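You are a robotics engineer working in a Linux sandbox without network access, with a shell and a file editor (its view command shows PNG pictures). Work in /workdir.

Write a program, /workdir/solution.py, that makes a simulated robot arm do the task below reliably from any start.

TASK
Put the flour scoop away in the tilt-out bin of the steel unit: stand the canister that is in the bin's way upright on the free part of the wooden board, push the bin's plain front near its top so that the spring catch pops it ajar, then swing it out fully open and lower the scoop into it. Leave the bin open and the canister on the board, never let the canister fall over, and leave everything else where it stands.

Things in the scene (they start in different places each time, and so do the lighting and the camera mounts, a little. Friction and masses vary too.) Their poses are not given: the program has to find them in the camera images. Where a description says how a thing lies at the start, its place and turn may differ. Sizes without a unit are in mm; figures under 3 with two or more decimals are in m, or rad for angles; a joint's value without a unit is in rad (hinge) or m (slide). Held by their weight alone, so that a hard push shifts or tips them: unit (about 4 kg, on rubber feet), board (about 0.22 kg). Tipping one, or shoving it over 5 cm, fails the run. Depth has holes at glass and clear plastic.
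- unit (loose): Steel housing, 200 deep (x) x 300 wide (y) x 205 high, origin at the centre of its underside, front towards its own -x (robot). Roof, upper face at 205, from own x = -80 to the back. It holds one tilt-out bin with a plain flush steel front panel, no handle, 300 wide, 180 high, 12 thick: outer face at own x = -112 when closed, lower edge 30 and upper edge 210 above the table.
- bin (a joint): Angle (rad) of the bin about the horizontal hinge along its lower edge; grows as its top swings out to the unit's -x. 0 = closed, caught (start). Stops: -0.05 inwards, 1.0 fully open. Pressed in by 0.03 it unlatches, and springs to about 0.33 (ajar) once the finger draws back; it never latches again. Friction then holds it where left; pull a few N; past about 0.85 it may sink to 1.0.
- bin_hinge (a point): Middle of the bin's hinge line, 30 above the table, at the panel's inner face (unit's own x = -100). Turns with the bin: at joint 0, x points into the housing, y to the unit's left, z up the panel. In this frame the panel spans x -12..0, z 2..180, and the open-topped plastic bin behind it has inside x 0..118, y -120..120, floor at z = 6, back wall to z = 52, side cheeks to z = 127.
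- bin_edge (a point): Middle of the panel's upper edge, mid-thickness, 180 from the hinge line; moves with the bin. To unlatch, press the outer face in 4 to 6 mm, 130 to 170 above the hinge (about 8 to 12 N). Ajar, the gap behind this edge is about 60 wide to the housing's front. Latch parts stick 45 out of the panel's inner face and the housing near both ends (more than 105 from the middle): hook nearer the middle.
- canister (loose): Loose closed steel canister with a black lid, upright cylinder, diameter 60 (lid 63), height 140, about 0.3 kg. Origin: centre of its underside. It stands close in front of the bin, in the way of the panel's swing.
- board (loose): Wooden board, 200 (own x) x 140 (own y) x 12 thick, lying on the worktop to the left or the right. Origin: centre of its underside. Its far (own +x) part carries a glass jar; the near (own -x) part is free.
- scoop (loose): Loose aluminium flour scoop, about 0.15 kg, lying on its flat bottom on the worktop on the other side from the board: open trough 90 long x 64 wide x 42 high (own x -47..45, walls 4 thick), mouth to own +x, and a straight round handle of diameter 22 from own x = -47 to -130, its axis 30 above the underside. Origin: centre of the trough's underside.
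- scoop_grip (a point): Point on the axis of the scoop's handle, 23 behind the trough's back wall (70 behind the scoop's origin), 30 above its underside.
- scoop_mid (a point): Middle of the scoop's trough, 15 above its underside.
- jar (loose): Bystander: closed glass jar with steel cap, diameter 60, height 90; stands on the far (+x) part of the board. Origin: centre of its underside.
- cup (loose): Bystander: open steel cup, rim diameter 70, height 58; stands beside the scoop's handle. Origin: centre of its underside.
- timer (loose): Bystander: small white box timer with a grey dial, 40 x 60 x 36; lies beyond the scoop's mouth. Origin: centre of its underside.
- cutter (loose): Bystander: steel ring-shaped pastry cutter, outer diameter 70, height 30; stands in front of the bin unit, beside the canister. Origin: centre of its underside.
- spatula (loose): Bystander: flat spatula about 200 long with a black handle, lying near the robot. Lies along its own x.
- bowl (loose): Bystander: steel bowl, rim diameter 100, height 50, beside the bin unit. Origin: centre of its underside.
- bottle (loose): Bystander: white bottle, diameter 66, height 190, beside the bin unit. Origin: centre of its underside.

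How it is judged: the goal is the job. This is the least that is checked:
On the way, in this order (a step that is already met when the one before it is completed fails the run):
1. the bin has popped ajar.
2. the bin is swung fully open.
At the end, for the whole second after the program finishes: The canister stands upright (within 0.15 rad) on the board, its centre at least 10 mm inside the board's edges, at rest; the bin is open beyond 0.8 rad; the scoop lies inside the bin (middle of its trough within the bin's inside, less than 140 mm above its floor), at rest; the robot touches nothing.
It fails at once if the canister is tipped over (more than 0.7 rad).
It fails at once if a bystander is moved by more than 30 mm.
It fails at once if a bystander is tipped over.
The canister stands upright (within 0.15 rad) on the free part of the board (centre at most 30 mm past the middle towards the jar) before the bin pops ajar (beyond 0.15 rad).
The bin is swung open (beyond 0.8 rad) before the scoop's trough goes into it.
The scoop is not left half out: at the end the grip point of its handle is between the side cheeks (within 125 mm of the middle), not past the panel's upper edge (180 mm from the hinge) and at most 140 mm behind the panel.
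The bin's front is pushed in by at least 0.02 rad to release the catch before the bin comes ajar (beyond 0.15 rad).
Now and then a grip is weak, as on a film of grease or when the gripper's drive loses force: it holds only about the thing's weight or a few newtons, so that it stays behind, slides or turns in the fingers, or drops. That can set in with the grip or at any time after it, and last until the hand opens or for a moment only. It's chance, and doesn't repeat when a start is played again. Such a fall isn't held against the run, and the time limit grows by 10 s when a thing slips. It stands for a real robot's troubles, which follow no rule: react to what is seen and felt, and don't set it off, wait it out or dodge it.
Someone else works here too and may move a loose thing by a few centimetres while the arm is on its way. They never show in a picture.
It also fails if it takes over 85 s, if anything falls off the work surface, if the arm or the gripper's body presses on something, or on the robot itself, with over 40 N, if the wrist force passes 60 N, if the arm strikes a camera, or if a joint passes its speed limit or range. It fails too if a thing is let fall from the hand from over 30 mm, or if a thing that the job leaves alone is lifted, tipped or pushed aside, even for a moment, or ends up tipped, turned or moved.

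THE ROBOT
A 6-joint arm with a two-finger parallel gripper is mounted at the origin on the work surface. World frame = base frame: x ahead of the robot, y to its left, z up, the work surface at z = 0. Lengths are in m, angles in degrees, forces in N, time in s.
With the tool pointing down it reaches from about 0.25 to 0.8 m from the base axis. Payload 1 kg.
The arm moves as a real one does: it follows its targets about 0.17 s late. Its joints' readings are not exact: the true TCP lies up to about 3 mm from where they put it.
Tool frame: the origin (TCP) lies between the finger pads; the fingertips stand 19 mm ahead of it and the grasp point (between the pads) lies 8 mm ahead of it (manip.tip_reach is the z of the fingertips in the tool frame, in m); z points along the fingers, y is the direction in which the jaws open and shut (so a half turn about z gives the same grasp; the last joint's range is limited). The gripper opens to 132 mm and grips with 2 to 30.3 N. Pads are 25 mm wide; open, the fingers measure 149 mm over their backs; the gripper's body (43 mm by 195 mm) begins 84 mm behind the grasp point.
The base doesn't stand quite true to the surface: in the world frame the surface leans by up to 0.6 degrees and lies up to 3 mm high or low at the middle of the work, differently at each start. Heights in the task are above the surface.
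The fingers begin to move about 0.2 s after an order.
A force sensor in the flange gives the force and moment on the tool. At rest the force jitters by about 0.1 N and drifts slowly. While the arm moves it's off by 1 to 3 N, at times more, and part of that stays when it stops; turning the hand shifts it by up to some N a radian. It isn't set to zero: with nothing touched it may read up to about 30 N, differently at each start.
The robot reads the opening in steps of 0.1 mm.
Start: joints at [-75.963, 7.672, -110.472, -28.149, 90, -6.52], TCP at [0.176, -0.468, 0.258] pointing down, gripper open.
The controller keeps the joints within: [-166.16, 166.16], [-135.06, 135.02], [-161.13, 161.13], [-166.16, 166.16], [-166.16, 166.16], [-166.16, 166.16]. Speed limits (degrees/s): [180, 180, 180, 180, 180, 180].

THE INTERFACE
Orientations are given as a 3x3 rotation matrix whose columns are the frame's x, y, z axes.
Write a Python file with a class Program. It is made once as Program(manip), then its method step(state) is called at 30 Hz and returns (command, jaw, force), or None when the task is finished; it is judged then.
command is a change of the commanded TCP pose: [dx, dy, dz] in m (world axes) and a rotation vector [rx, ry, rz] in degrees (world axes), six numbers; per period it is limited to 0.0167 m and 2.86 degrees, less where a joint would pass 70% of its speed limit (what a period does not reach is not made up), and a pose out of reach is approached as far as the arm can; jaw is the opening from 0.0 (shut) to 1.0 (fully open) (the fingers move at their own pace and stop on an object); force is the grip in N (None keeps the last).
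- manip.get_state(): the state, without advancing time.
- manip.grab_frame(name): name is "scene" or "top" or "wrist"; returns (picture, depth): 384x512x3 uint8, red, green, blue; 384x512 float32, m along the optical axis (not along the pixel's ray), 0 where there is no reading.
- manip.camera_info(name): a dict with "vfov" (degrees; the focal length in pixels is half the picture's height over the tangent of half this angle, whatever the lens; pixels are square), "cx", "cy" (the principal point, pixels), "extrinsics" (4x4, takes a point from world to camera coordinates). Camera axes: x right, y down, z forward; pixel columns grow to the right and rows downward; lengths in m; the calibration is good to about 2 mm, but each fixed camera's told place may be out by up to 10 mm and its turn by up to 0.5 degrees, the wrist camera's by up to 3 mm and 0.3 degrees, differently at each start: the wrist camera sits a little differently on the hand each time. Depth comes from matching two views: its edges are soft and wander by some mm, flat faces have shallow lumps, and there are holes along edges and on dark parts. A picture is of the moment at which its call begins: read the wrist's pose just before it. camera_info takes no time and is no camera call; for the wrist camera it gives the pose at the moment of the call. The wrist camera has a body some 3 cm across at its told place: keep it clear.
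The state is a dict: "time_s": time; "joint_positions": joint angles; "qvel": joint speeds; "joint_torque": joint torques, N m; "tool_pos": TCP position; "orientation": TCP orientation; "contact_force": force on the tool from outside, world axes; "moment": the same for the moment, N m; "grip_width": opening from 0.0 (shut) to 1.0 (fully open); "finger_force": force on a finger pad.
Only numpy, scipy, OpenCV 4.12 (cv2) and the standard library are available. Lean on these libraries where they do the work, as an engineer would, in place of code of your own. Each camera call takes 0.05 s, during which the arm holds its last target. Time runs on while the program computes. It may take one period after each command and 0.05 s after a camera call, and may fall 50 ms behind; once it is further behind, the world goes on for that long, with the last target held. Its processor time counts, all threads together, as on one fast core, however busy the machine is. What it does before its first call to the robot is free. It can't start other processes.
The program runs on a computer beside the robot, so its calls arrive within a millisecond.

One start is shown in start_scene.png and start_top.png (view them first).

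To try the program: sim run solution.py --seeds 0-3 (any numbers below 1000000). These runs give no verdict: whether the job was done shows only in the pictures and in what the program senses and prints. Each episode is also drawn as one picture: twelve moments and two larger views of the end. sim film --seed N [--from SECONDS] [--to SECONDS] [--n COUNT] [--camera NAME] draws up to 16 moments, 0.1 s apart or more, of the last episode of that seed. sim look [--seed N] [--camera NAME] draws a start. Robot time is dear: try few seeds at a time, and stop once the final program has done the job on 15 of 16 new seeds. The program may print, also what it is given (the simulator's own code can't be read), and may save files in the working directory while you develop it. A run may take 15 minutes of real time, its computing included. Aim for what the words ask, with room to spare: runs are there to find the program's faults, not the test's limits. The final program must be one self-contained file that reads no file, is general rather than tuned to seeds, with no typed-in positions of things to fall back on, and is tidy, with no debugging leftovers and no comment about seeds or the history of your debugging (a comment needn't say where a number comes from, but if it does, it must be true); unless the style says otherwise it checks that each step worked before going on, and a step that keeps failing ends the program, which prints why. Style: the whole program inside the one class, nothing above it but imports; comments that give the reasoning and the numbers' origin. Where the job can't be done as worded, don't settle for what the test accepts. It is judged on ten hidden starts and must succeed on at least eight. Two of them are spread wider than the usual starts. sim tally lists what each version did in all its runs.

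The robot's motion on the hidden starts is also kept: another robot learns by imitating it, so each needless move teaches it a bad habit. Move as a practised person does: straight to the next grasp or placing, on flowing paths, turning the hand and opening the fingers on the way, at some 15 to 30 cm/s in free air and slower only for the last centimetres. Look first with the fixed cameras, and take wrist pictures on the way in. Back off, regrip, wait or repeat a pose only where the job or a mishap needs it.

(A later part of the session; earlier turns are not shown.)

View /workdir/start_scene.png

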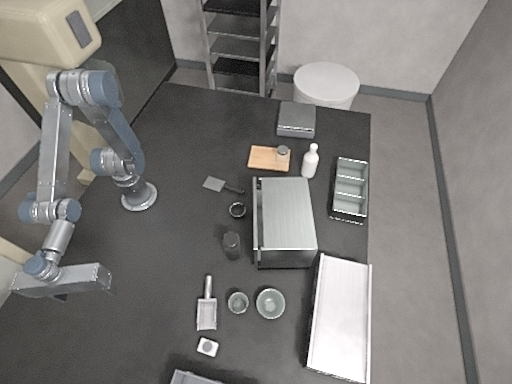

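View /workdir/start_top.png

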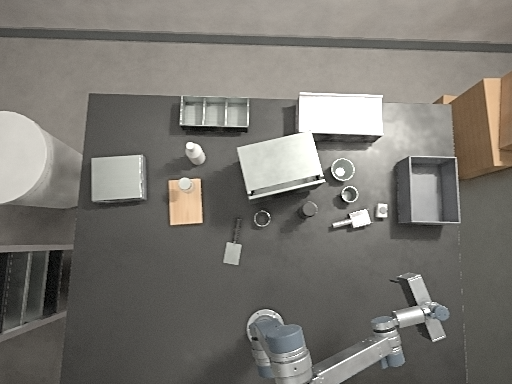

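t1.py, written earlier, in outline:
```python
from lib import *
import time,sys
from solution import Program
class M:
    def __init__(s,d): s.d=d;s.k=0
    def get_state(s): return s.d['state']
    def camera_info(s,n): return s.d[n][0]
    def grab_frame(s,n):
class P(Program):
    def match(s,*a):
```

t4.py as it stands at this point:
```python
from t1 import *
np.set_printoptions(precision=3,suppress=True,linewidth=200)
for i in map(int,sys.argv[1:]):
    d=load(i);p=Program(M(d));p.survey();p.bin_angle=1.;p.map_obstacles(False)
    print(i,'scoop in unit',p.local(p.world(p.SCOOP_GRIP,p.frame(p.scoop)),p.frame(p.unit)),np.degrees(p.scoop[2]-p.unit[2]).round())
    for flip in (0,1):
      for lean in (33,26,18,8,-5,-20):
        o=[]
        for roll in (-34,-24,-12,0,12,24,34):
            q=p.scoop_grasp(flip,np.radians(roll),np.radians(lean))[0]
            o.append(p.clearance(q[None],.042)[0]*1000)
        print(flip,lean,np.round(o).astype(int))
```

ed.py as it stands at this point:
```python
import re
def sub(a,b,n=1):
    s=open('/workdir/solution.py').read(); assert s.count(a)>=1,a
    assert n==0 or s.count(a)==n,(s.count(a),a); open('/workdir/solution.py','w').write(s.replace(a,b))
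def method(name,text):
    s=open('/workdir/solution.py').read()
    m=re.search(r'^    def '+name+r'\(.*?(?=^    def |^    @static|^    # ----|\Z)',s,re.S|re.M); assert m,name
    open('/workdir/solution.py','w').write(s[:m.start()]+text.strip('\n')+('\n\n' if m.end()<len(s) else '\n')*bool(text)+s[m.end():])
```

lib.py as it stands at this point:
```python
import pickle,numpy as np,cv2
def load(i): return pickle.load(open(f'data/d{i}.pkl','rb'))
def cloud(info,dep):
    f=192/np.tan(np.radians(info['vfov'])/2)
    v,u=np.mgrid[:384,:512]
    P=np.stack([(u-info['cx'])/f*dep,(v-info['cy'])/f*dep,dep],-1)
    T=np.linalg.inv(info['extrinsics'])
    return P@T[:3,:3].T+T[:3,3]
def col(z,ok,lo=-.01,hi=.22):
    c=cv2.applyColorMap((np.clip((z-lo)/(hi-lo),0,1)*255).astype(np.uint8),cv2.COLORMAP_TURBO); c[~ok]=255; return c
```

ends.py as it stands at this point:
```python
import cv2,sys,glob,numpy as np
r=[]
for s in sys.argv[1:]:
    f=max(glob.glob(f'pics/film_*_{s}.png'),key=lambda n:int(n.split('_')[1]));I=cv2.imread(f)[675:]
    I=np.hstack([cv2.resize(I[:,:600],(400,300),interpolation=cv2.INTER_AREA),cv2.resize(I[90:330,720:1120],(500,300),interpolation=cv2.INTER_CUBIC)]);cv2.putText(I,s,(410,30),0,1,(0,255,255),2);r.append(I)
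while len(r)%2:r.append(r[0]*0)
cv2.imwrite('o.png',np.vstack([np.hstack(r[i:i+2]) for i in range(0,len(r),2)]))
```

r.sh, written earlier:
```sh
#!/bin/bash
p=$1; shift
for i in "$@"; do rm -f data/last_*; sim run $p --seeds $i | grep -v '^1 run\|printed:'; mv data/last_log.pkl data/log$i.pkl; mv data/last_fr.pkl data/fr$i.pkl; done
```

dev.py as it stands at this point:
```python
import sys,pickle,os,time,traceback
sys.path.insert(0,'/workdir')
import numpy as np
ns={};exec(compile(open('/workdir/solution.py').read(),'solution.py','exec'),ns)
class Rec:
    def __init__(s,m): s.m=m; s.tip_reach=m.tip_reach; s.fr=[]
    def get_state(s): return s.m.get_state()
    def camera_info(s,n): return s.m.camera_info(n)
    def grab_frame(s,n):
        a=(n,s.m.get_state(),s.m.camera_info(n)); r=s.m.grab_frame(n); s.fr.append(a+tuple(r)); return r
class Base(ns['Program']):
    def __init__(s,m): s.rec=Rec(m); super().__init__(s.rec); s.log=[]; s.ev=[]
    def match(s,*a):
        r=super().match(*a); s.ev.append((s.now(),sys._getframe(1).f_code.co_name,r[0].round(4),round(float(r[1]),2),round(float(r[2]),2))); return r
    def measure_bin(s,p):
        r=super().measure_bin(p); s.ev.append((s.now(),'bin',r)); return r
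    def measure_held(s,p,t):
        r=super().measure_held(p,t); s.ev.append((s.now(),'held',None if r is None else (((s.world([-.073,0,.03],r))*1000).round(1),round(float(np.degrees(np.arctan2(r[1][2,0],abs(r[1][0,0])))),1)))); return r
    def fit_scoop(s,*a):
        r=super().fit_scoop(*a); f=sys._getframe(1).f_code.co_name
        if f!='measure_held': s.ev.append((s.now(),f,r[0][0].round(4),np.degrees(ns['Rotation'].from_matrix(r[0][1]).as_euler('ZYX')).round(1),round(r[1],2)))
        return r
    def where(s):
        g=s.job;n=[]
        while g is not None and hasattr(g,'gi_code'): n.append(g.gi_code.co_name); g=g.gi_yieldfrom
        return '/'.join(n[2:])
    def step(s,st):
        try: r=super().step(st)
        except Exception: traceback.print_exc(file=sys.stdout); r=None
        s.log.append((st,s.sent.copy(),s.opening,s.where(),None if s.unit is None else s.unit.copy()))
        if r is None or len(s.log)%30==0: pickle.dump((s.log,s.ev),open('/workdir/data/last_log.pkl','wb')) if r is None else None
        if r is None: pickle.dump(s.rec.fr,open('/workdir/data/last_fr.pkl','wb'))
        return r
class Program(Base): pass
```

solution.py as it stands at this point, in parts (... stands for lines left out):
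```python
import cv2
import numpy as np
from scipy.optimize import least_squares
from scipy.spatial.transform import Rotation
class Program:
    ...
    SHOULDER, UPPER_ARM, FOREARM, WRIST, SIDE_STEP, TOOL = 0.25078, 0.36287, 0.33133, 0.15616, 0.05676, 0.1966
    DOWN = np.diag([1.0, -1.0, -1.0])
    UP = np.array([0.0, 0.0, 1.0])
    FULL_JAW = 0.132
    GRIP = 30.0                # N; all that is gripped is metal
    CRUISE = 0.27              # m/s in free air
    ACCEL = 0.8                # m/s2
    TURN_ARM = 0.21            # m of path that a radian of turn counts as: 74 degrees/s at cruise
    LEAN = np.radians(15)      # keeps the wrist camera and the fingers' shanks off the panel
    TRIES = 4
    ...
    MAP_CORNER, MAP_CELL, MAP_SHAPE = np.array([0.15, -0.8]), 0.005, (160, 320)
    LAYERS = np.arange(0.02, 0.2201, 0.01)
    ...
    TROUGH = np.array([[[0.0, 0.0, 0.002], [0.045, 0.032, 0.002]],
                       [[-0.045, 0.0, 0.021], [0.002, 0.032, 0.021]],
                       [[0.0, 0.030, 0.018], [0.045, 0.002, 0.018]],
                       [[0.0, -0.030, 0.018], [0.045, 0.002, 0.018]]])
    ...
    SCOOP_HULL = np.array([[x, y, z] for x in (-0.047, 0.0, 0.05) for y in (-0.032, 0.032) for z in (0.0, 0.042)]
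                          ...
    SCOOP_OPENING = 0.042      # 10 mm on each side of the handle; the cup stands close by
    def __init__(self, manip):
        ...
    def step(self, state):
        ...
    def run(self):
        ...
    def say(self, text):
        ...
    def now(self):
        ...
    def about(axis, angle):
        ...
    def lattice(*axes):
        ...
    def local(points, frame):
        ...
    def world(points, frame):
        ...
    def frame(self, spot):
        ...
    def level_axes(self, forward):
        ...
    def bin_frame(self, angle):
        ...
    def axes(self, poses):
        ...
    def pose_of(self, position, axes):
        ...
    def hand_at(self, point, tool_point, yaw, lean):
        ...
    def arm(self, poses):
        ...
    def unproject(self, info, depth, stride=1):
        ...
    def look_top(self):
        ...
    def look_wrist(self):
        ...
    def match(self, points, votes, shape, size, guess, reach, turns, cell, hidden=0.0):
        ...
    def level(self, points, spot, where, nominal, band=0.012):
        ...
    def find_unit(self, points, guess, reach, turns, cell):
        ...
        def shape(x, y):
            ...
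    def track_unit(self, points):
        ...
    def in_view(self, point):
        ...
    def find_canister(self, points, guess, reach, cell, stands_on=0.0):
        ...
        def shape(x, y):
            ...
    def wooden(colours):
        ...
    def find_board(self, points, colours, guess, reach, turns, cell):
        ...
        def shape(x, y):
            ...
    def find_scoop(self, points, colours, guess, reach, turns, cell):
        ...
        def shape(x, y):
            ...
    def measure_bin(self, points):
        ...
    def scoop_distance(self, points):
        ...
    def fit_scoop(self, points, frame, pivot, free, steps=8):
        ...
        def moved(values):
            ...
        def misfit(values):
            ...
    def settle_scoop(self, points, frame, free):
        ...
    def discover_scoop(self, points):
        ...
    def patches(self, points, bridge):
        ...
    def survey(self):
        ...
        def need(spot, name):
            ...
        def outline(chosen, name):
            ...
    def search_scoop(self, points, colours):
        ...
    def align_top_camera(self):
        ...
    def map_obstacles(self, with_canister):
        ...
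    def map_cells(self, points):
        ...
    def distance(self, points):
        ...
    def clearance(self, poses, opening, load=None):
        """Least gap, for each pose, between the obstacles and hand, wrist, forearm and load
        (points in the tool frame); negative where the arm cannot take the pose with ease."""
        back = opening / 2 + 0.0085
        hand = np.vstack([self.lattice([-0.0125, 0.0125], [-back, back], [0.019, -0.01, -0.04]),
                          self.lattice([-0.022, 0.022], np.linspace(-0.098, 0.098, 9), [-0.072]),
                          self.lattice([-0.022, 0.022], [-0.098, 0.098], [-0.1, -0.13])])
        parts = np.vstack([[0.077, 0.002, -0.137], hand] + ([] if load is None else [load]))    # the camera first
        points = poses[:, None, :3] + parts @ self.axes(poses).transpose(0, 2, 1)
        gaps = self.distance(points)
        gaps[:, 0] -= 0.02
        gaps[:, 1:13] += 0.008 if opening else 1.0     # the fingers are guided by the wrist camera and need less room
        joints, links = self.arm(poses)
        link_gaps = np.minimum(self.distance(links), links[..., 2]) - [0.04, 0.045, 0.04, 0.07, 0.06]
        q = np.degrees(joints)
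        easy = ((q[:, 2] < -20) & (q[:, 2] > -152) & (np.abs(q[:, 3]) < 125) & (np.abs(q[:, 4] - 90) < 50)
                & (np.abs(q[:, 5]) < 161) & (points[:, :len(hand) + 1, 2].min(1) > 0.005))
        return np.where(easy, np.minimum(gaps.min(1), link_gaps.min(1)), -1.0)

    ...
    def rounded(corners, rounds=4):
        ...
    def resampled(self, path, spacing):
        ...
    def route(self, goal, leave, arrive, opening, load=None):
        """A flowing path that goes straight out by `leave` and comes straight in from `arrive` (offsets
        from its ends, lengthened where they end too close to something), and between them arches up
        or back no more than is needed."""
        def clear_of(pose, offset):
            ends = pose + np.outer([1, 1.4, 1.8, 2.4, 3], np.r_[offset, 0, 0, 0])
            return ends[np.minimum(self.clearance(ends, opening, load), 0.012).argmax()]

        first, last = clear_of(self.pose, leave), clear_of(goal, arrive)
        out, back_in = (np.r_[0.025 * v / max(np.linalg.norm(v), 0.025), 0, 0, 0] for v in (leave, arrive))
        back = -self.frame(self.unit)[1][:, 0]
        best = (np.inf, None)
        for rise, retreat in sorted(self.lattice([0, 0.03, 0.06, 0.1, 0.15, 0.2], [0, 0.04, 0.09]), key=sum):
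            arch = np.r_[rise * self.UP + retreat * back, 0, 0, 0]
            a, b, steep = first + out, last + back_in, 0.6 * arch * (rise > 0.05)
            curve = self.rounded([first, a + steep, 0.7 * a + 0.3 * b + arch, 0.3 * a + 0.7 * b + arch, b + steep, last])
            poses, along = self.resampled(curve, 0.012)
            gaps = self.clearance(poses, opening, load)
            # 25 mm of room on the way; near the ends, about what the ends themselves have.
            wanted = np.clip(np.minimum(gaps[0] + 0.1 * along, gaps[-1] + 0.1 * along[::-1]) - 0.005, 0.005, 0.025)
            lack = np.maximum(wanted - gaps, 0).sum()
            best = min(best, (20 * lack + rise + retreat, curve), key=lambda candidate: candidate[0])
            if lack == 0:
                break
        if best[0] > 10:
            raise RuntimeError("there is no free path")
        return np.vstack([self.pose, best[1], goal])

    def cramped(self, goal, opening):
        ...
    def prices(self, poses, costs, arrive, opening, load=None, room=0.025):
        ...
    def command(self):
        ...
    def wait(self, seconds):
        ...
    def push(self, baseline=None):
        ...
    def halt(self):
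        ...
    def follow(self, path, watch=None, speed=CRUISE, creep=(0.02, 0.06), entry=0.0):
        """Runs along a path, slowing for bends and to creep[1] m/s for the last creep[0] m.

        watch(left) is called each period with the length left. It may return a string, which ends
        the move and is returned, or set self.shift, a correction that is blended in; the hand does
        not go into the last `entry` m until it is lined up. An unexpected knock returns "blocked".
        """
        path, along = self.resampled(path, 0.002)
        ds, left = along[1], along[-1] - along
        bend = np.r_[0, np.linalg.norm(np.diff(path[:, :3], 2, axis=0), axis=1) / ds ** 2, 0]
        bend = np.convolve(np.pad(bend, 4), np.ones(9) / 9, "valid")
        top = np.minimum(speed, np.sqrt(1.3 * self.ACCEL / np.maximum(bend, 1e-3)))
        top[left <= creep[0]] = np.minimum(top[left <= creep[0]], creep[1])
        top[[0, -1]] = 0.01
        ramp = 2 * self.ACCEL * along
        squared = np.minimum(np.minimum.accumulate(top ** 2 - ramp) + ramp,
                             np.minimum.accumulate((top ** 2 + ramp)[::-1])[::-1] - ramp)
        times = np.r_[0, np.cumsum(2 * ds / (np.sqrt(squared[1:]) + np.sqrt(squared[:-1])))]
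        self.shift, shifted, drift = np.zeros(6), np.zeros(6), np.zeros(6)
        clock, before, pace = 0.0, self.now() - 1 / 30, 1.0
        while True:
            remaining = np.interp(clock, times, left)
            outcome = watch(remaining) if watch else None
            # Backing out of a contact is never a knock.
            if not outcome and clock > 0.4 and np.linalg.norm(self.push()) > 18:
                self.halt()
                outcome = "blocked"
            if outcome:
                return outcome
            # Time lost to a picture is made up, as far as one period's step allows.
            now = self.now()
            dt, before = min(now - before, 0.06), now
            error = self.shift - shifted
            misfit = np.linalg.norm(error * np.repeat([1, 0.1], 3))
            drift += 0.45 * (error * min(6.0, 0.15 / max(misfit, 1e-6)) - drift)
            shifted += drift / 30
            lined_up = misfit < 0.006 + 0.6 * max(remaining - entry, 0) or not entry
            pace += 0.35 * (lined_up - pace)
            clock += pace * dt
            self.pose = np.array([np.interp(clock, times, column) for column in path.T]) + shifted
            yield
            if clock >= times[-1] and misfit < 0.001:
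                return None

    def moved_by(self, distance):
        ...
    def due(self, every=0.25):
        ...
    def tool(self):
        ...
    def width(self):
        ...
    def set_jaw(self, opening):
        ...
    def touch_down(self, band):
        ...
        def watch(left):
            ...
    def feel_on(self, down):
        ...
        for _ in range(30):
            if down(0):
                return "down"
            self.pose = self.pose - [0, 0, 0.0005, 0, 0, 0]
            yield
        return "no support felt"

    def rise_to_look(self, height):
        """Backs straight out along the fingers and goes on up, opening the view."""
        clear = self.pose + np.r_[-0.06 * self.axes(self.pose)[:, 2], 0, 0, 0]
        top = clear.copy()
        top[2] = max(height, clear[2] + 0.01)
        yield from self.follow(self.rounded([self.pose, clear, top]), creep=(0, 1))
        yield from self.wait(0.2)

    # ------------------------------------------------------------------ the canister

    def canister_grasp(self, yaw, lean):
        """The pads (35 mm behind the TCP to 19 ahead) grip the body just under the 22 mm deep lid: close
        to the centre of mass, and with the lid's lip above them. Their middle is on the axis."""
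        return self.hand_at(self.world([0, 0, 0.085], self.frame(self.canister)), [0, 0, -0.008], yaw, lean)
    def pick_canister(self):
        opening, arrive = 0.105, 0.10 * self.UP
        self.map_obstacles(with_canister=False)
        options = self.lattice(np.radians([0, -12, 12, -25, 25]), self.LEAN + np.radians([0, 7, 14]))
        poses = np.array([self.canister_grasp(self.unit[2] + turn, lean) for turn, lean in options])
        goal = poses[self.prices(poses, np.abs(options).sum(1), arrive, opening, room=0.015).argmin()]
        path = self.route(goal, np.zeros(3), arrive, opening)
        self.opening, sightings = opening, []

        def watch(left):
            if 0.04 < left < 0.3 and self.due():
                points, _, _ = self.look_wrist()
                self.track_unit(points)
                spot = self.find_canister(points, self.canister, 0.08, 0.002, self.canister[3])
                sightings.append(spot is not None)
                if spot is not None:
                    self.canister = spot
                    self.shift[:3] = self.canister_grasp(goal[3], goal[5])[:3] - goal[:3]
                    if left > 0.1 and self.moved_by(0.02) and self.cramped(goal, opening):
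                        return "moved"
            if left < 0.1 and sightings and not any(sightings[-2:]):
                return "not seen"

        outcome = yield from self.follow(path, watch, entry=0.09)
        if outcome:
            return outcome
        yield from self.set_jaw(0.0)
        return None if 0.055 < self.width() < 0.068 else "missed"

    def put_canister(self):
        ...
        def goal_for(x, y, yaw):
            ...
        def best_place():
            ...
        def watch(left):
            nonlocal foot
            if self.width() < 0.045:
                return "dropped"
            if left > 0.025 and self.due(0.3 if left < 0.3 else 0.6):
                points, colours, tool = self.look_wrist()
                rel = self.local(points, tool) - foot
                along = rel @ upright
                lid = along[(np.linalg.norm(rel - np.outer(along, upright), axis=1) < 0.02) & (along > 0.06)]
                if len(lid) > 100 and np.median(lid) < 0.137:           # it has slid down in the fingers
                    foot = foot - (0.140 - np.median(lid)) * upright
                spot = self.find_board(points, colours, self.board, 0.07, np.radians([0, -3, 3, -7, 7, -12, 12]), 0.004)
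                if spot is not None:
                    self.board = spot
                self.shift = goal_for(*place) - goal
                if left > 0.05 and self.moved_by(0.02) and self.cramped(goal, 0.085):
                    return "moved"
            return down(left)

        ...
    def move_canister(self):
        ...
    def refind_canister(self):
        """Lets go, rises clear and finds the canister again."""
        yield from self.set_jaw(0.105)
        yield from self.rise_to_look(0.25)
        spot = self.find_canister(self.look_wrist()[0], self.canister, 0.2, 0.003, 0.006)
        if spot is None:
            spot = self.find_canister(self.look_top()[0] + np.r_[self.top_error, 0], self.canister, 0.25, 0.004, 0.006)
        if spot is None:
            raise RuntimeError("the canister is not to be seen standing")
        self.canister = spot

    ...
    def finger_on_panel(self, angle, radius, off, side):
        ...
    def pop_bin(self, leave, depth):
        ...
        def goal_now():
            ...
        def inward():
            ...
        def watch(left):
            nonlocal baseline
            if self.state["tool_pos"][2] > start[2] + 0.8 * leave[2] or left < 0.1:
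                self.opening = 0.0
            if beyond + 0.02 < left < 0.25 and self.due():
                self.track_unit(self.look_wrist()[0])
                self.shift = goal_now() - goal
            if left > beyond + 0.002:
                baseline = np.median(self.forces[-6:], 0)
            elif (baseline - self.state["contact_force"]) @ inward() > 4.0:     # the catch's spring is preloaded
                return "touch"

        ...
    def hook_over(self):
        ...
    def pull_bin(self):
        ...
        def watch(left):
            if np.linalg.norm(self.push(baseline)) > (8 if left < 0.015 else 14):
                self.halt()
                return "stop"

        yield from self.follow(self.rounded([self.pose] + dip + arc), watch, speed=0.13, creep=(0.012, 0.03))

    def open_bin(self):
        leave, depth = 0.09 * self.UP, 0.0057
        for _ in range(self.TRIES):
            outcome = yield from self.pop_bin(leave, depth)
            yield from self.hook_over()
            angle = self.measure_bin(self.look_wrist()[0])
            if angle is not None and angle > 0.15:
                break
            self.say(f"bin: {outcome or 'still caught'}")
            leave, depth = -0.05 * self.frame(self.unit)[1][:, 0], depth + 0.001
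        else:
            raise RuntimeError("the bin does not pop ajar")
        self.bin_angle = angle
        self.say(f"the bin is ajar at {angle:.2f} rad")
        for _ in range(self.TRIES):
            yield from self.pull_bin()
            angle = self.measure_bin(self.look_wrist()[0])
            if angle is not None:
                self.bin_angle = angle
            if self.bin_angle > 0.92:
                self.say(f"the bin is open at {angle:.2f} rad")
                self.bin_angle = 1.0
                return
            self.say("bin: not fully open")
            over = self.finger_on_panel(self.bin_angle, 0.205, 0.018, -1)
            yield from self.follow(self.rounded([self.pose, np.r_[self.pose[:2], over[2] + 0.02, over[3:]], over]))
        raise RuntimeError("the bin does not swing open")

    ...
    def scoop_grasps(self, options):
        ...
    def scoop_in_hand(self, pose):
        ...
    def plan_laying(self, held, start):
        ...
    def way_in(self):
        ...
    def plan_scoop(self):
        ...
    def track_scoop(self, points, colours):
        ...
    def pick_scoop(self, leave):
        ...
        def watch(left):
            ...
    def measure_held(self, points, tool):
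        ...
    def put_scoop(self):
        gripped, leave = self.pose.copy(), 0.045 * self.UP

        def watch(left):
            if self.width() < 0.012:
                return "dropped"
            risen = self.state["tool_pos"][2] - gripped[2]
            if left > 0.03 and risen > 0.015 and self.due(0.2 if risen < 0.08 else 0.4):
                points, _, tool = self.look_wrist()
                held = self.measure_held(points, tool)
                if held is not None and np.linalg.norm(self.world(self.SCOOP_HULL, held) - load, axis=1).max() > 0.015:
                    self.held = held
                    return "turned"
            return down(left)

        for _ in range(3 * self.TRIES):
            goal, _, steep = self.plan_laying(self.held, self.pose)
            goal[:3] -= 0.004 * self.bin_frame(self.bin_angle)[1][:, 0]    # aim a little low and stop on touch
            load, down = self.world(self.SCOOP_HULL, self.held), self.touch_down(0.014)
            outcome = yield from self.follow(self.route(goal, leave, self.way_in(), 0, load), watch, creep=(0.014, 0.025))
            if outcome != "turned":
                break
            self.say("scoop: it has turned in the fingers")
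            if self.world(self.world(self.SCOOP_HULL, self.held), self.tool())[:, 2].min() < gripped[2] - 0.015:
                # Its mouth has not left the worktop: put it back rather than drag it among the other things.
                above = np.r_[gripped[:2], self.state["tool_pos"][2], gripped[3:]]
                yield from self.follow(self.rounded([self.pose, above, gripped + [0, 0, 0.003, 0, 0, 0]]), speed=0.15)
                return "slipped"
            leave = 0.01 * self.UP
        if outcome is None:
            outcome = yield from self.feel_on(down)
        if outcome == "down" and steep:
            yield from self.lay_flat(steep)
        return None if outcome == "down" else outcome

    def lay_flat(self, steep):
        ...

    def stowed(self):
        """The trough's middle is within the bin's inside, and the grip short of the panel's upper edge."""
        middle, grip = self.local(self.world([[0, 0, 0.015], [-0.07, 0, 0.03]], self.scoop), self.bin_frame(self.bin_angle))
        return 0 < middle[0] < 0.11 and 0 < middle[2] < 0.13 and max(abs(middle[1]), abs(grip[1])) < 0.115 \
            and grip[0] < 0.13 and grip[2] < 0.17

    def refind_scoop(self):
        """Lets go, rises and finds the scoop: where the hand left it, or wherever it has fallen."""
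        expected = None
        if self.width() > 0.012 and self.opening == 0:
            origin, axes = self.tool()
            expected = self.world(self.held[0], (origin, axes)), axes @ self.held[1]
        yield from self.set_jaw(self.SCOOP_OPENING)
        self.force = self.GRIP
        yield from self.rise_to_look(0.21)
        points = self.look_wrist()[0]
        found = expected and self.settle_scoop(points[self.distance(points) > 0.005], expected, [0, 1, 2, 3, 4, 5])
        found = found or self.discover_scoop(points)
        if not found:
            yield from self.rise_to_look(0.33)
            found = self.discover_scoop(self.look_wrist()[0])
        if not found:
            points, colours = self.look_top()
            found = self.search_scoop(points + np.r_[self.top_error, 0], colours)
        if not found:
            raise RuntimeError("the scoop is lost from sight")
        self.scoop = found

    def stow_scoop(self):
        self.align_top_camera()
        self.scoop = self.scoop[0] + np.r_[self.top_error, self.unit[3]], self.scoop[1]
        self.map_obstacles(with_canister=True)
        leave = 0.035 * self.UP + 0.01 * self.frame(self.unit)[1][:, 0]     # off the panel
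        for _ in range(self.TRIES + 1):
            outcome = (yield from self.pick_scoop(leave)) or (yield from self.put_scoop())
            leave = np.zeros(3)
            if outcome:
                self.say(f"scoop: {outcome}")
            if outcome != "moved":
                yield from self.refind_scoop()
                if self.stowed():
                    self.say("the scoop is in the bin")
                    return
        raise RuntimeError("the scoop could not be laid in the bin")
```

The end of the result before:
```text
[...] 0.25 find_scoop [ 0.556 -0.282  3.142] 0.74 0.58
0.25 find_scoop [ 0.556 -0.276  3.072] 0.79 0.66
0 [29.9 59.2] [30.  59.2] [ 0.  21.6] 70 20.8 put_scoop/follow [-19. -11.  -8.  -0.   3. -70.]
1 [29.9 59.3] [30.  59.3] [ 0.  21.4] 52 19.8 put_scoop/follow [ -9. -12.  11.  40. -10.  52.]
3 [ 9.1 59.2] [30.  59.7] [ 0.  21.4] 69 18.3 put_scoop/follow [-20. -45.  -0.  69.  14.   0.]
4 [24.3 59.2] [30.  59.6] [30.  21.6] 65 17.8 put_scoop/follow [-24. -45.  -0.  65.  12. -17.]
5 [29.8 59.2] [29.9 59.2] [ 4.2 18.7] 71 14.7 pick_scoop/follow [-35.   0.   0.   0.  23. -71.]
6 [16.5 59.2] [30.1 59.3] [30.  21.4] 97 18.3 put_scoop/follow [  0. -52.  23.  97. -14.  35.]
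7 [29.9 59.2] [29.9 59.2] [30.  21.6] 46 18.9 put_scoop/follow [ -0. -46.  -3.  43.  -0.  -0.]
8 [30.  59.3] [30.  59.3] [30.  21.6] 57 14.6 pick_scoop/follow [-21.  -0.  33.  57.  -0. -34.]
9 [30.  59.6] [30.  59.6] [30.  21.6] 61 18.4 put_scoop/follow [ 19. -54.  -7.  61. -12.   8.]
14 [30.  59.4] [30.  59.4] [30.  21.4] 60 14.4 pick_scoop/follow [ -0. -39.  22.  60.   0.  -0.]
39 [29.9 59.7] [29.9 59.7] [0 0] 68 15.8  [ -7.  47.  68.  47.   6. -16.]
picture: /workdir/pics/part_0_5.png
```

```bash
cd /workdir; python3 - <<'E'
import pickle,numpy as np
for i in (3,4,6):
    log,ev=pickle.load(open(f'data/log{i}.pkl','rb'))
    print(i,[(round(l[0]['time_s'],2),round(l[0]['finger_force']),round(l[0]['tool_pos'][2]*1000)) for l in log if l[3].startswith('put_canister/follow') and l[0]['finger_force']<29])
E
cat > t4.py <<'E'
from t1 import *
np.set_printoptions(precision=3,suppress=True,linewidth=200)
log,ev=pickle.load(open('data/log39.pkl','rb'))
d=load(39);p=Program(M(d));p.survey();p.unit=log[-1][4];p.align_top_camera();p.scoop=p.frame(np.array([.551,-.267,np.radians(175.7),-.003]));p.bin_angle=1.;p.map_obstacles(False)
print(p.top_error,p.local(p.world([[-.073,0,0],[-.13,0,0],[0,0,0]],p.scoop),p.frame(p.unit)))
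for flip in (0,1):
  for al in (.073,.11):
    for lean in (26,7,-5,-20):
        o=np.array([[flip,np.radians(r),np.radians(lean),al] for r in (-46,-42,-38,-34,-30,-21)]);q,past=p.scoop_grasps(o)
        print(flip,al,lean,np.round(p.clearance(q,.042)*1000).astype(int),(past*1000).round())
E
python3 t4.py
```

```text
3 [(4.43, 14, 76), (4.47, 10, 76), (4.5, 9, 77), (4.53, 9, 80), (4.57, 9, 83), (4.6, 9, 88), (4.63, 9, 93), (4.67, 9, 98), (4.7, 9, 104), (4.73, 9, 109), (4.77, 9, 113), (4.8, 9, 117), (4.83, 9, 120)]
4 [(4.47, 24, 80)]
6 [(4.77, 19, 81), (4.8, 17, 82)]
[-0.009 -0.001] [[-0.035 -0.203 -0.002]
 [ 0.022 -0.201 -0.002]
 [-0.108 -0.206 -0.002]]
0 0.073 26 [-1000 -1000 -1000 -1000 -1000 -1000] [-3. -1.  1.  3.  5.  9.]
0 0.073 7 [-1000 -1000 -1000 -1000 -1000 -1000] [ 1.  3.  5.  6.  8. 12.]
0 0.073 -5 [-1000 -1000 -1000 -1000 -1000 -1000] [ 1.  3.  5.  7.  8. 12.]
0 0.073 -20 [-1000 -1000 -1000 -1000 -1000 -1000] [-2.  0.  2.  4.  6. 10.]
0 0.11 26 [-1000 -1000 -1000 -1000 -1000 -1000] [-3. -1.  1.  3.  5.  9.]
0 0.11 7 [-1000 -1000 -1000 -1000 -1000 -1000] [ 1.  3.  5.  6.  8. 12.]
0 0.11 -5 [-1000 -1000 -1000 -1000 -1000 -1000] [ 1.  3.  5.  7.  8. 12.]
0 0.11 -20 [-1000 -1000 -1000 -1000 -1000 -1000] [-2.  0.  2.  4.  6. 10.]
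1 0.073 26 [-1000 -1000 -1000 -1000 -1000 -1000] [-3. -1.  1.  3.  5.  9.]
1 0.073 7 [-1000 -1000 -1000 -1000 -1000 -1000] [ 1.  3.  5.  6.  8. 12.]
1 0.073 -5 [-1000 -1000 -1000 -1000 -1000 -1000] [ 1.  3.  5.  7.  8. 12.]
1 0.073 -20 [-1000 -1000 -1000 -1000 -1000 -1000] [-2.  0.  2.  4.  6. 10.]
1 0.11 26 [-1000 -1000 -1000 -1000 -1000 -1000] [-3. -1.  1.  3.  5.  9.]
1 0.11 7 [-1000 -1000 -1000 -1000 -1000 -1000] [ 1.  3.  5.  6.  8. 12.]
1 0.11 -5 [-1000 -1000 -1000 -1000 -1000 -1000] [ 1.  3.  5.  7.  8. 12.]
1 0.11 -20 [-1000 -1000 -1000 -1000 -1000 -1000] [-2.  0.  2.  4.  6. 10.]
```

```bash
cd /workdir; sed -i 's/(-46,-42,-38,-34,-30,-21)/(46,42,38,34,30,21,-21,-30,-34,-38)/' t4.py; cat >> t4.py <<'E'
o=np.array([[1,np.radians(r),np.radians(7),.11] for r in (-38,-30,30,38)]);q,_=p.scoop_grasps(o);print(np.degrees(p.arm(q)[0]),p.axes(q)[:,:,2])
E
python3 t4.py
```

```text
[-0.009 -0.001] [[-0.035 -0.203 -0.002]
 [ 0.022 -0.201 -0.002]
 [-0.108 -0.206 -0.002]]
0 0.073 26 [-1000 -1000 -1000 -1000 -1000 -1000 -1000 -1000 -1000 -1000] [-3. -1.  1.  3.  5.  9.  9.  5.  3.  1.]
0 0.073 7 [-1000 -1000 -1000 -1000 -1000 -1000 -1000 -1000 -1000 -1000] [ 1.  3.  5.  6.  8. 12. 12.  8.  6.  5.]
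0 0.073 -5 [-1000 -1000 -1000 -1000 -1000 -1000 -1000 -1000 -1000 -1000] [ 1.  3.  5.  7.  8. 12. 12.  8.  7.  5.]
0 0.073 -20 [-1000 -1000 -1000 -1000 -1000 -1000 -1000 -1000 -1000 -1000] [-2.  0.  2.  4.  6. 10. 10.  6.  4.  2.]
0 0.11 26 [-1000 -1000 -1000 -1000 -1000 -1000 -1000 -1000 -1000 -1000] [-3. -1.  1.  3.  5.  9.  9.  5.  3.  1.]
0 0.11 7 [-1000 -1000 -1000 -1000 -1000 -1000 -1000 -1000 -1000 -1000] [ 1.  3.  5.  6.  8. 12. 12.  8.  6.  5.]
0 0.11 -5 [-1000 -1000 -1000 -1000 -1000 -1000 -1000 -1000 -1000 -1000] [ 1.  3.  5.  7.  8. 12. 12.  8.  7.  5.]
0 0.11 -20 [-1000 -1000 -1000 -1000 -1000 -1000 -1000 -1000 -1000 -1000] [-2.  0.  2.  4.  6. 10. 10.  6.  4.  2.]
1 0.073 26 [-1000 -1000 -1000 -1000 -1000 -1000 -1000 -1000 -1000 -1000] [-3. -1.  1.  3.  5.  9.  9.  5.  3.  1.]
1 0.073 7 [-1000 -1000 -1000 -1000 -1000 -1000 -1000 -1000 -1000 -1000] [ 1.  3.  5.  6.  8. 12. 12.  8.  6.  5.]
1 0.073 -5 [-1000 -1000 -1000 -1000 -1000 -1000 -1000 -1000 -1000 -1000] [ 1.  3.  5.  7.  8. 12. 12.  8.  7.  5.]
1 0.073 -20 [-1000 -1000 -1000 -1000 -1000 -1000 -1000 -1000 -1000 -1000] [-2.  0.  2.  4.  6. 10. 10.  6.  4.  2.]
1 0.11 26 [-1000 -1000 -1000 -1000 -1000 -1000 -1000 -1000 -1000 -1000] [-3. -1.  1.  3.  5.  9.  9.  5.  3.  1.]
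1 0.11 7 [-1000 -1000 -1000 -1000 -1000 -1000 -1000 -1000 -1000 -1000] [ 1.  3.  5.  6.  8. 12. 12.  8.  6.  5.]
1 0.11 -5 [-1000 -1000 -1000 -1000 -1000 -1000 -1000 -1000 -1000 -1000] [ 1.  3.  5.  7.  8. 12. 12.  8.  7.  5.]
1 0.11 -20 [-1000 -1000 -1000 -1000 -1000 -1000 -1000 -1000 -1000 -1000] [-2.  0.  2.  4.  6. 10. 10.  6.  4.  2.]
[[-35.072  68.949 -41.474   7.661 117.561 -40.205]
 [-33.44   65.261 -49.472  -2.686 111.97  -35.349]
 [-18.668  60.23  -72.892 -43.462  59.27  -12.584]
 [-16.629  61.503 -73.477 -45.816  51.464 -10.209]] [[-0.076  0.618 -0.782]
 [-0.084  0.504 -0.86 ]
 [-0.159 -0.486 -0.86 ]
 [-0.167 -0.6   -0.782]]
```

```bash
cd /workdir; cat > e9.py <<'E'
from ed import *
sub("(points[:, :len(hand) + 1, 2].min(1) > 0.005))","(points[:, 13:len(hand) + 1, 2].min(1) > self.unit[3] + 0.018))")
method('rise_to_look','''
    def rise_to_look(self, height):
        """Backs straight out along the fingers and goes on up to at least that height, opening the view."""
        clear = self.pose + np.r_[-0.06 * self.axes(self.pose)[:, 2], 0, 0, 0]
        top = clear.copy()
        top[2] = max(height, clear[2] + 0.015)
        yield from self.follow(self.rounded([self.pose, clear, top]), creep=(0, 1))
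        yield from self.wait(0.1)
''')
method('refind_scoop','''
    def refind_scoop(self):
        """Lets go and finds the scoop: where the hand left it, or wherever it has fallen. The hand rises
        only as far as it takes to see it."""
        expected = None
        if self.opening == 0 and self.width() > 0.012:
            origin, axes = self.tool()
            expected = self.world(self.held[0], (origin, axes)), axes @ self.held[1]
        yield from self.set_jaw(self.SCOOP_OPENING)
        self.force = self.GRIP
        for height in (0.0, 0.24, 0.34):
            if height or expected or self.pose[2] < 0.07:
                yield from self.rise_to_look(height)
            else:
                yield from self.wait(0.2)                              # for the fallen scoop to come to rest
            points = self.look_wrist()[0]
            found = expected and self.settle_scoop(points[self.distance(points) > 0.005], expected, [0, 1, 2, 3, 4, 5])
            found = found or self.discover_scoop(points)
            if found:
                break
        else:
            points, colours = self.look_top()
            found = self.search_scoop(points + np.r_[self.top_error, 0], colours)
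        if not found:
            raise RuntimeError("the scoop is lost from sight")
        self.scoop = found
''')
E
python3 e9.py; sed -i 's/(46,42,38,34,30,21,-21,-30,-34,-38)/(-46,-42,-38,-34,-30,-21)/' t4.py; python3 t4.py | sed -n 10,17p
cat > sp.py <<'E'
from lib import *
import sys
I=np.full((330*len(sys.argv[1:]),1900,3),255,np.uint8)
for k,s in enumerate(sys.argv[1:]):
    log,ev=pickle.load(open(f'data/log{s}.pkl','rb'));t=np.array([l[0]['time_s'] for l in log]);P=np.array([l[0]['tool_pos'] for l in log]);v=np.linalg.norm(np.diff(P,axis=0),axis=1)/np.diff(t)
    y0=330*k+320
    for g in (0,.1,.2,.3):cv2.line(I,(0,int(y0-g*900)),(1900,int(y0-g*900)),(200,200,200))
    for val,c in ((v,(0,0,255)),(P[1:,2],(255,0,0)),(np.array([l[0]['grip_width'] for l in log[1:]])*.132,(0,150,0))):cv2.polylines(I,[np.int32(np.c_[t[1:]*75,y0-val*900])],False,c,1,cv2.LINE_AA)
cv2.imwrite('o.png',I)
E
python3 sp.py 7 8 4
```

View /workdir/o.png

```text
0 0.11 -5 [-1000     5     5     5     5     0] [ 1.  3.  5.  7.  8. 12.]
0 0.11 -20 [-1000     0     0     0     0     0] [-2.  0.  2.  4.  6. 10.]
1 0.073 26 [-1000 -1000 -1000 -1000     0     0] [-3. -1.  1.  3.  5.  9.]
1 0.073 7 [-1000     0     0     0     0     0] [ 1.  3.  5.  6.  8. 12.]
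1 0.073 -5 [-1000     0     0     6    10     0] [ 1.  3.  5.  7.  8. 12.]
1 0.073 -20 [-1000     0     0     0     4     0] [-2.  0.  2.  4.  6. 10.]
1 0.11 26 [-1000 -1000 -1000 -1000 -1000 -1000] [-3. -1.  1.  3.  5.  9.]
1 0.11 7 [-1000    19    15    15     5     0] [ 1.  3.  5.  6.  8. 12.]
```

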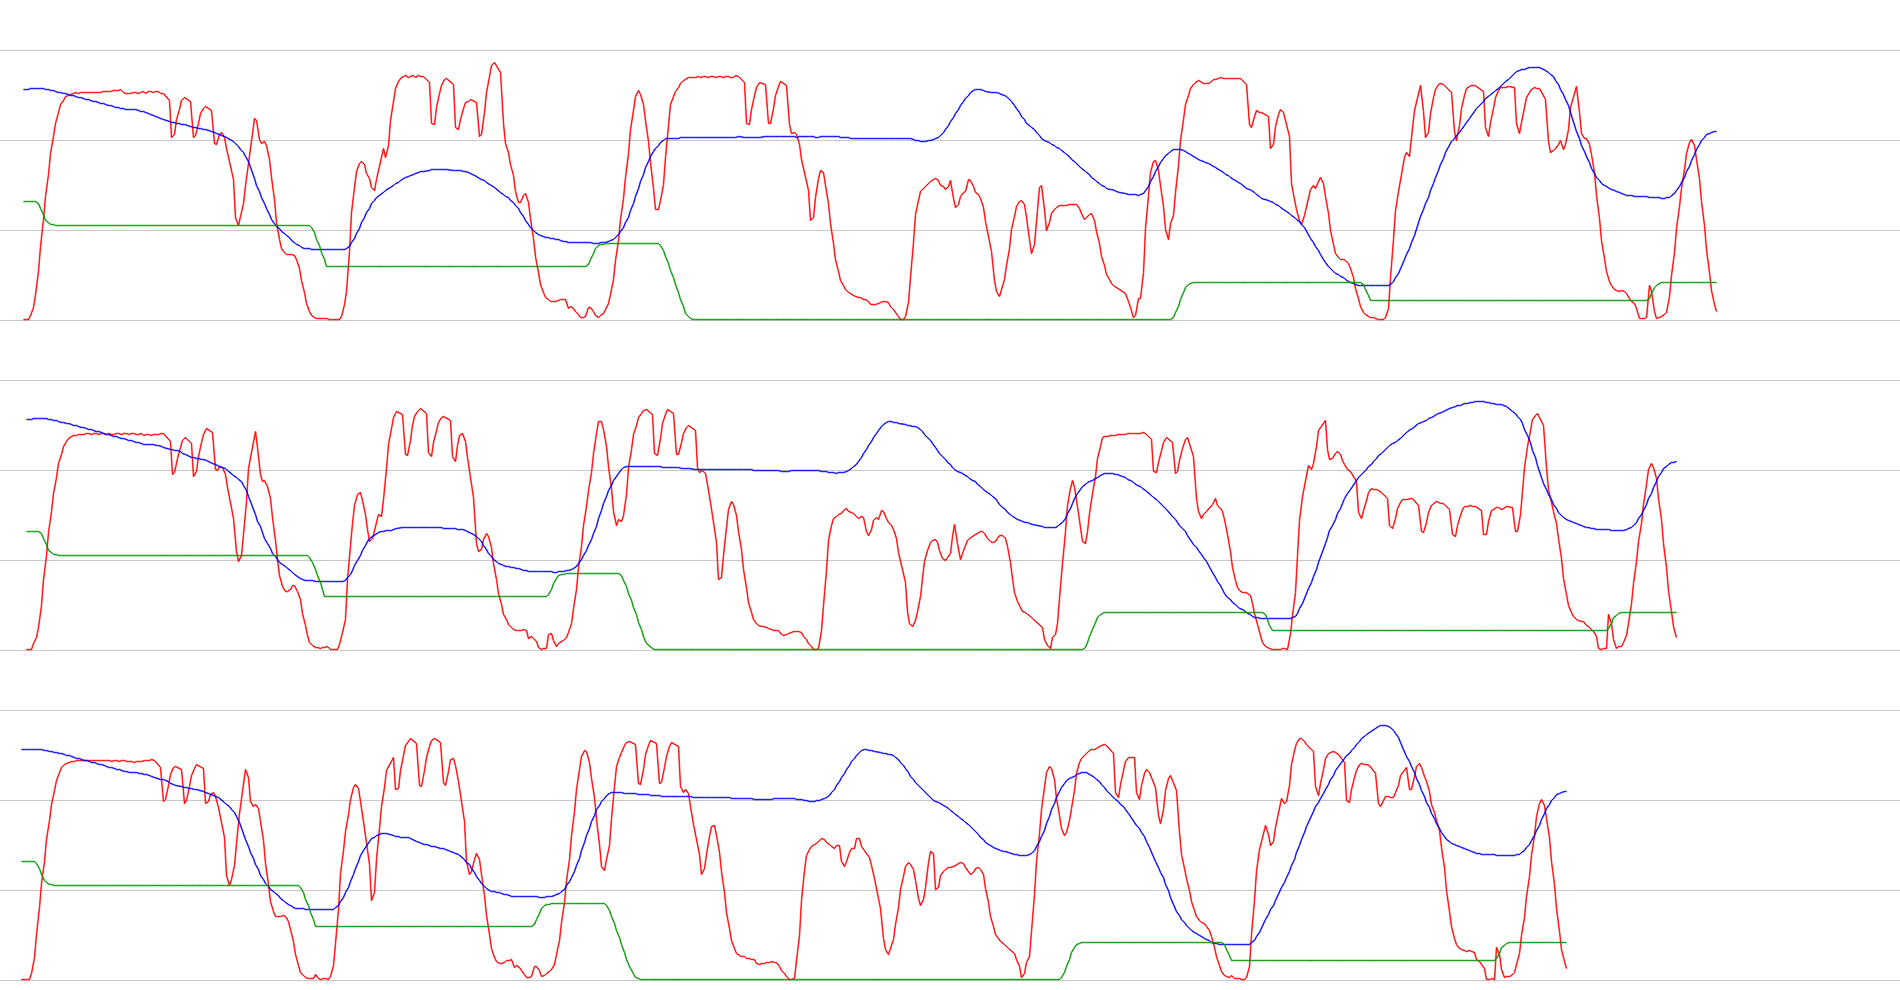

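```bash
cd /workdir; cat > e10.py <<'E'
from ed import *
sub("np.r_[0.025 * v / max(np.linalg.norm(v), 0.025), 0, 0, 0]","np.r_[0.04 * v / max(np.linalg.norm(v), 0.025), 0, 0, 0]")
sub("opening, arrive = 0.105, 0.10 * self.UP","opening, arrive = 0.105, 0.09 * self.UP")
sub("leave, depth = 0.09 * self.UP","leave, depth = 0.085 * self.UP")
sub('''        top[left <= creep[0]] =''','''        # No spurt between a bend and the nearer end.
        middle = len(top) // 2
        for stretch in (top[middle:], top[middle::-1]):
            stretch[:] = np.minimum(stretch, np.maximum(np.minimum.accumulate(stretch), 0.16))
        top[left <= creep[0]] =''')
method('hook_over','')
method('pull_bin','''
    def pull_bin(self, lead_in):
        """Goes by the lead-in poses and over the panel's edge, dips behind the panel and draws it along
        its arc to the stop. Breaks off if the panel turns out not to be at the angle expected."""
        radius, expected, looked = 0.158, self.bin_angle, False
        over, dip = (self.finger_on_panel(expected, r, 0.018, -1) for r in (0.21, radius - 0.004))
        rise = np.r_[(lead_in or [self.pose])[-1][:2], over[2] + 0.006, over[3:]]
        arc = [self.finger_on_panel(angle, radius, 0.0, -1) for angle in np.linspace(expected + 0.1, 0.995, 6)]
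        baseline = None

        def watch(left):
            nonlocal looked, baseline
            if not looked and self.state["tool_pos"][2] > over[2] - 0.02:
                looked, baseline = True, np.median(self.forces[-6:], 0)
                angle = self.measure_bin(self.look_wrist()[0])
                self.bin_angle = expected if angle is None else angle
                if abs(self.bin_angle - expected) > 0.06:
                    return "elsewhere"
            if looked and np.linalg.norm(self.push(baseline)) > (9 if left < 0.012 else 15):
                self.halt()
                return "stop"

        path = self.rounded([self.pose] + lead_in + [rise, over, dip] + arc)
        if (yield from self.follow(path, watch, speed=0.15, creep=(0.01, 0.03))) != "elsewhere":
            yield from self.wait(0.1)
            angle = self.measure_bin(self.look_wrist()[0])
            self.bin_angle = self.bin_angle if angle is None else angle
''')
method('open_bin','''
    def open_bin(self):
        # 0.03 rad at this height is 4.7 mm, the stop 7.8 mm, and the arm gives about 1 mm.
        leave, depth = 0.085 * self.UP, 0.0057
        for _ in range(self.TRIES + 1):
            lead_in = []
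            if self.bin_angle < 0.15:
                self.bin_angle = 0.0
                outcome = yield from self.pop_bin(leave, depth)
                if outcome:
                    self.say(f"bin: press {outcome}")
                back = -self.frame(self.unit)[1][:, 0]
                leave, depth = 0.03 * back, depth + 0.0007
                # Drawing back lets the panel spring ajar, its edge some 60 mm out.
                self.bin_angle, lead_in = 0.33, [self.pose + np.r_[0.075 * back, 0, 0, 0]]
            yield from self.pull_bin(lead_in)
            self.say(f"the bin stands at {self.bin_angle:.2f} rad")
            if self.bin_angle > 0.93:
                self.bin_angle = 1.0
                return
        raise RuntimeError("the bin does not open")
''')
sub('''        gripped, leave = self.pose.copy(), 0.045 * self.UP

        def watch(left):
            if self.width() < 0.012:
                return "dropped"
            risen = self.state["tool_pos"][2] - gripped[2]
            if left > 0.03 and risen > 0.015 and self.due(0.2 if risen < 0.08 else 0.4):
''','''        gripped, leave, wary_until = self.pose.copy(), 0.04 * self.UP, self.now() + 0.7

        def watch(left):
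            nonlocal wary_until
            if self.width() < 0.012:
                return "dropped"
            if self.state["finger_force"] < 0.6 * self.GRIP:
                wary_until = self.now() + 0.4
            # Pictures come thick at lift-off, when the grip feels weak, and before going into the bin.
            every = 0.2 if self.now() < wary_until else 0.35 if left < 0.15 else 0.8
            if left > 0.03 and self.state["tool_pos"][2] > gripped[2] + 0.015 and self.due(every):
''')
sub("self.due(0.3 if left < 0.3 else 0.6)","self.due(0.3 if left < 0.22 else 0.7)")
sub("if 0.04 < left < 0.3 and self.due():","if 0.04 < left < 0.25 and self.due():")
sub("if beyond + 0.02 < left < 0.25 and self.due():","if beyond + 0.03 < left < 0.22 and self.due(0.35):")
E
python3 e10.py
cat > mk.py <<'E'
import sys
body={
'weak':'''
class Program(Base):
    t0=None;done=False
    def step(s,st):
        r=super().step(st)
        if r is None or s.done: return r
        if s.t0 is None and s.where().startswith("{0}/follow"): s.t0=st['time_s']
        if s.t0 is not None and st['time_s']>s.t0+{1}:
            if r[1]>0 or st['time_s']>s.t0+{1}+{2}: s.done=True; return r
            return r[0],r[1],{3}
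        return r
''',
'drop':'''
class Program(Base):
    t0=None
    def step(s,st):
        r=super().step(st)
        if r is None: return r
        if s.t0 is None and s.where().startswith("{0}/follow"): s.t0=st['time_s']
        if s.t0 is not None and s.t0+{1}<st['time_s']<s.t0+{1}+.15: return r[0],st['grip_width']+.04,r[2]
        return r
''',
'move':'''
class Program(Base):
    """things seem {0} m off until the hand is within {1} m of them"""
    D=np.array([{0},0]); real=set()
    def fake(s,n,p):
        if np.linalg.norm(s.manip.get_state()['tool_pos']-p)<{1}: s.real.add(n)
        return s.D*(n not in s.real)
    def survey(s):
        super().survey(); s.c0=s.canister[:3]*[1,1,0]+[0,0,.08]; s.b0=s.world([-.045,0,.09],s.frame(s.board)); s.s0=s.world([-.07,0,.03],s.scoop)
        s.canister[:2]+=s.D[:2]; s.board[:2]+=s.D[:2]; s.scoop=(s.scoop[0]+s.D,s.scoop[1]); s.on=True
    def find_canister(s,p,*a): return super().find_canister(p+s.fake('c',s.c0) if hasattr(s,'on') else p,*a)
    def find_board(s,p,*a): return super().find_board(p+s.fake('b',s.b0) if hasattr(s,'on') else p,*a)
    def track_scoop(s,p,c): return super().track_scoop(p+s.fake('s',s.s0),c)
'''}[sys.argv[1]].format(*sys.argv[2:])
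open('inj.py','w').write(open('dev.py').read().replace('class Program(Base): pass',body))
E
./r.sh dev.py 39 | grep -v drawn
python3 mk.py weak put_scoop 1.4 9 2;  ./r.sh inj.py 10| grep -v drawn
python3 mk.py weak put_scoop 1.4 0.15 2;  ./r.sh inj.py 11| grep -v drawn
python3 mk.py weak put_canister 0.0 9 2;  ./r.sh inj.py 12| grep -v drawn
python3 mk.py move 0.025,-0.03 0.12;  ./r.sh inj.py 13| grep -v drawn; python3 ends.py 39 10 11 12 13
```

View /workdir/o.png

```text
seed 39: ran (25.58 s, 0.22 s of it while the program computed)
  peaks (forces smoothed over 0.04 s; joint_speed as a share of its limit): {'wrist_N': 11.76, 'joint_speed': 0.5}
      7.7 s: the canister is on the board
     14.2 s: the bin stands at 0.97 rad
     16.1 s: scoop: moved
     24.3 s: the scoop is in the bin
     24.3 s: done
seed 10: ran (21.71 s, 0.28 s of it while the program computed)
  peaks (forces smoothed over 0.04 s; joint_speed as a share of its limit): {'wrist_N': 11.35, 'joint_speed': 0.25}
      8.0 s: the canister is on the board
     14.3 s: the bin stands at 0.98 rad
     20.1 s: scoop: it has turned in the fingers
     20.4 s: scoop: it has turned in the fingers
    Stopped: there is no free path
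seed 11: ran (24.07 s, 0.26 s of it while the program computed)
  peaks (forces smoothed over 0.04 s; joint_speed as a share of its limit): {'wrist_N': 12.25, 'joint_speed': 0.47}
      6.7 s: the canister is on the board
     13.0 s: the bin stands at 0.99 rad
     18.2 s: scoop: it has turned in the fingers
     22.7 s: the scoop is in the bin
     22.7 s: done
seed 12: ran (25.13 s, 0.33 s of it while the program computed)
  peaks (forces smoothed over 0.04 s; joint_speed as a share of its limit): {'wrist_N': 11.19, 'joint_speed': 0.42}
      8.1 s: the canister is on the board
     14.4 s: the bin stands at 0.97 rad
     23.8 s: the scoop is in the bin
     23.8 s: done
seed 13: ran (24.76 s, 0.28 s of it while the program computed)
  peaks (forces smoothed over 0.04 s; joint_speed as a share of its limit): {'wrist_N': 16.84, 'joint_speed': 0.43}
      9.0 s: the canister is on the board
     15.7 s: the bin stands at 0.97 rad
     23.4 s: the scoop is in the bin
     23.4 s: done
```

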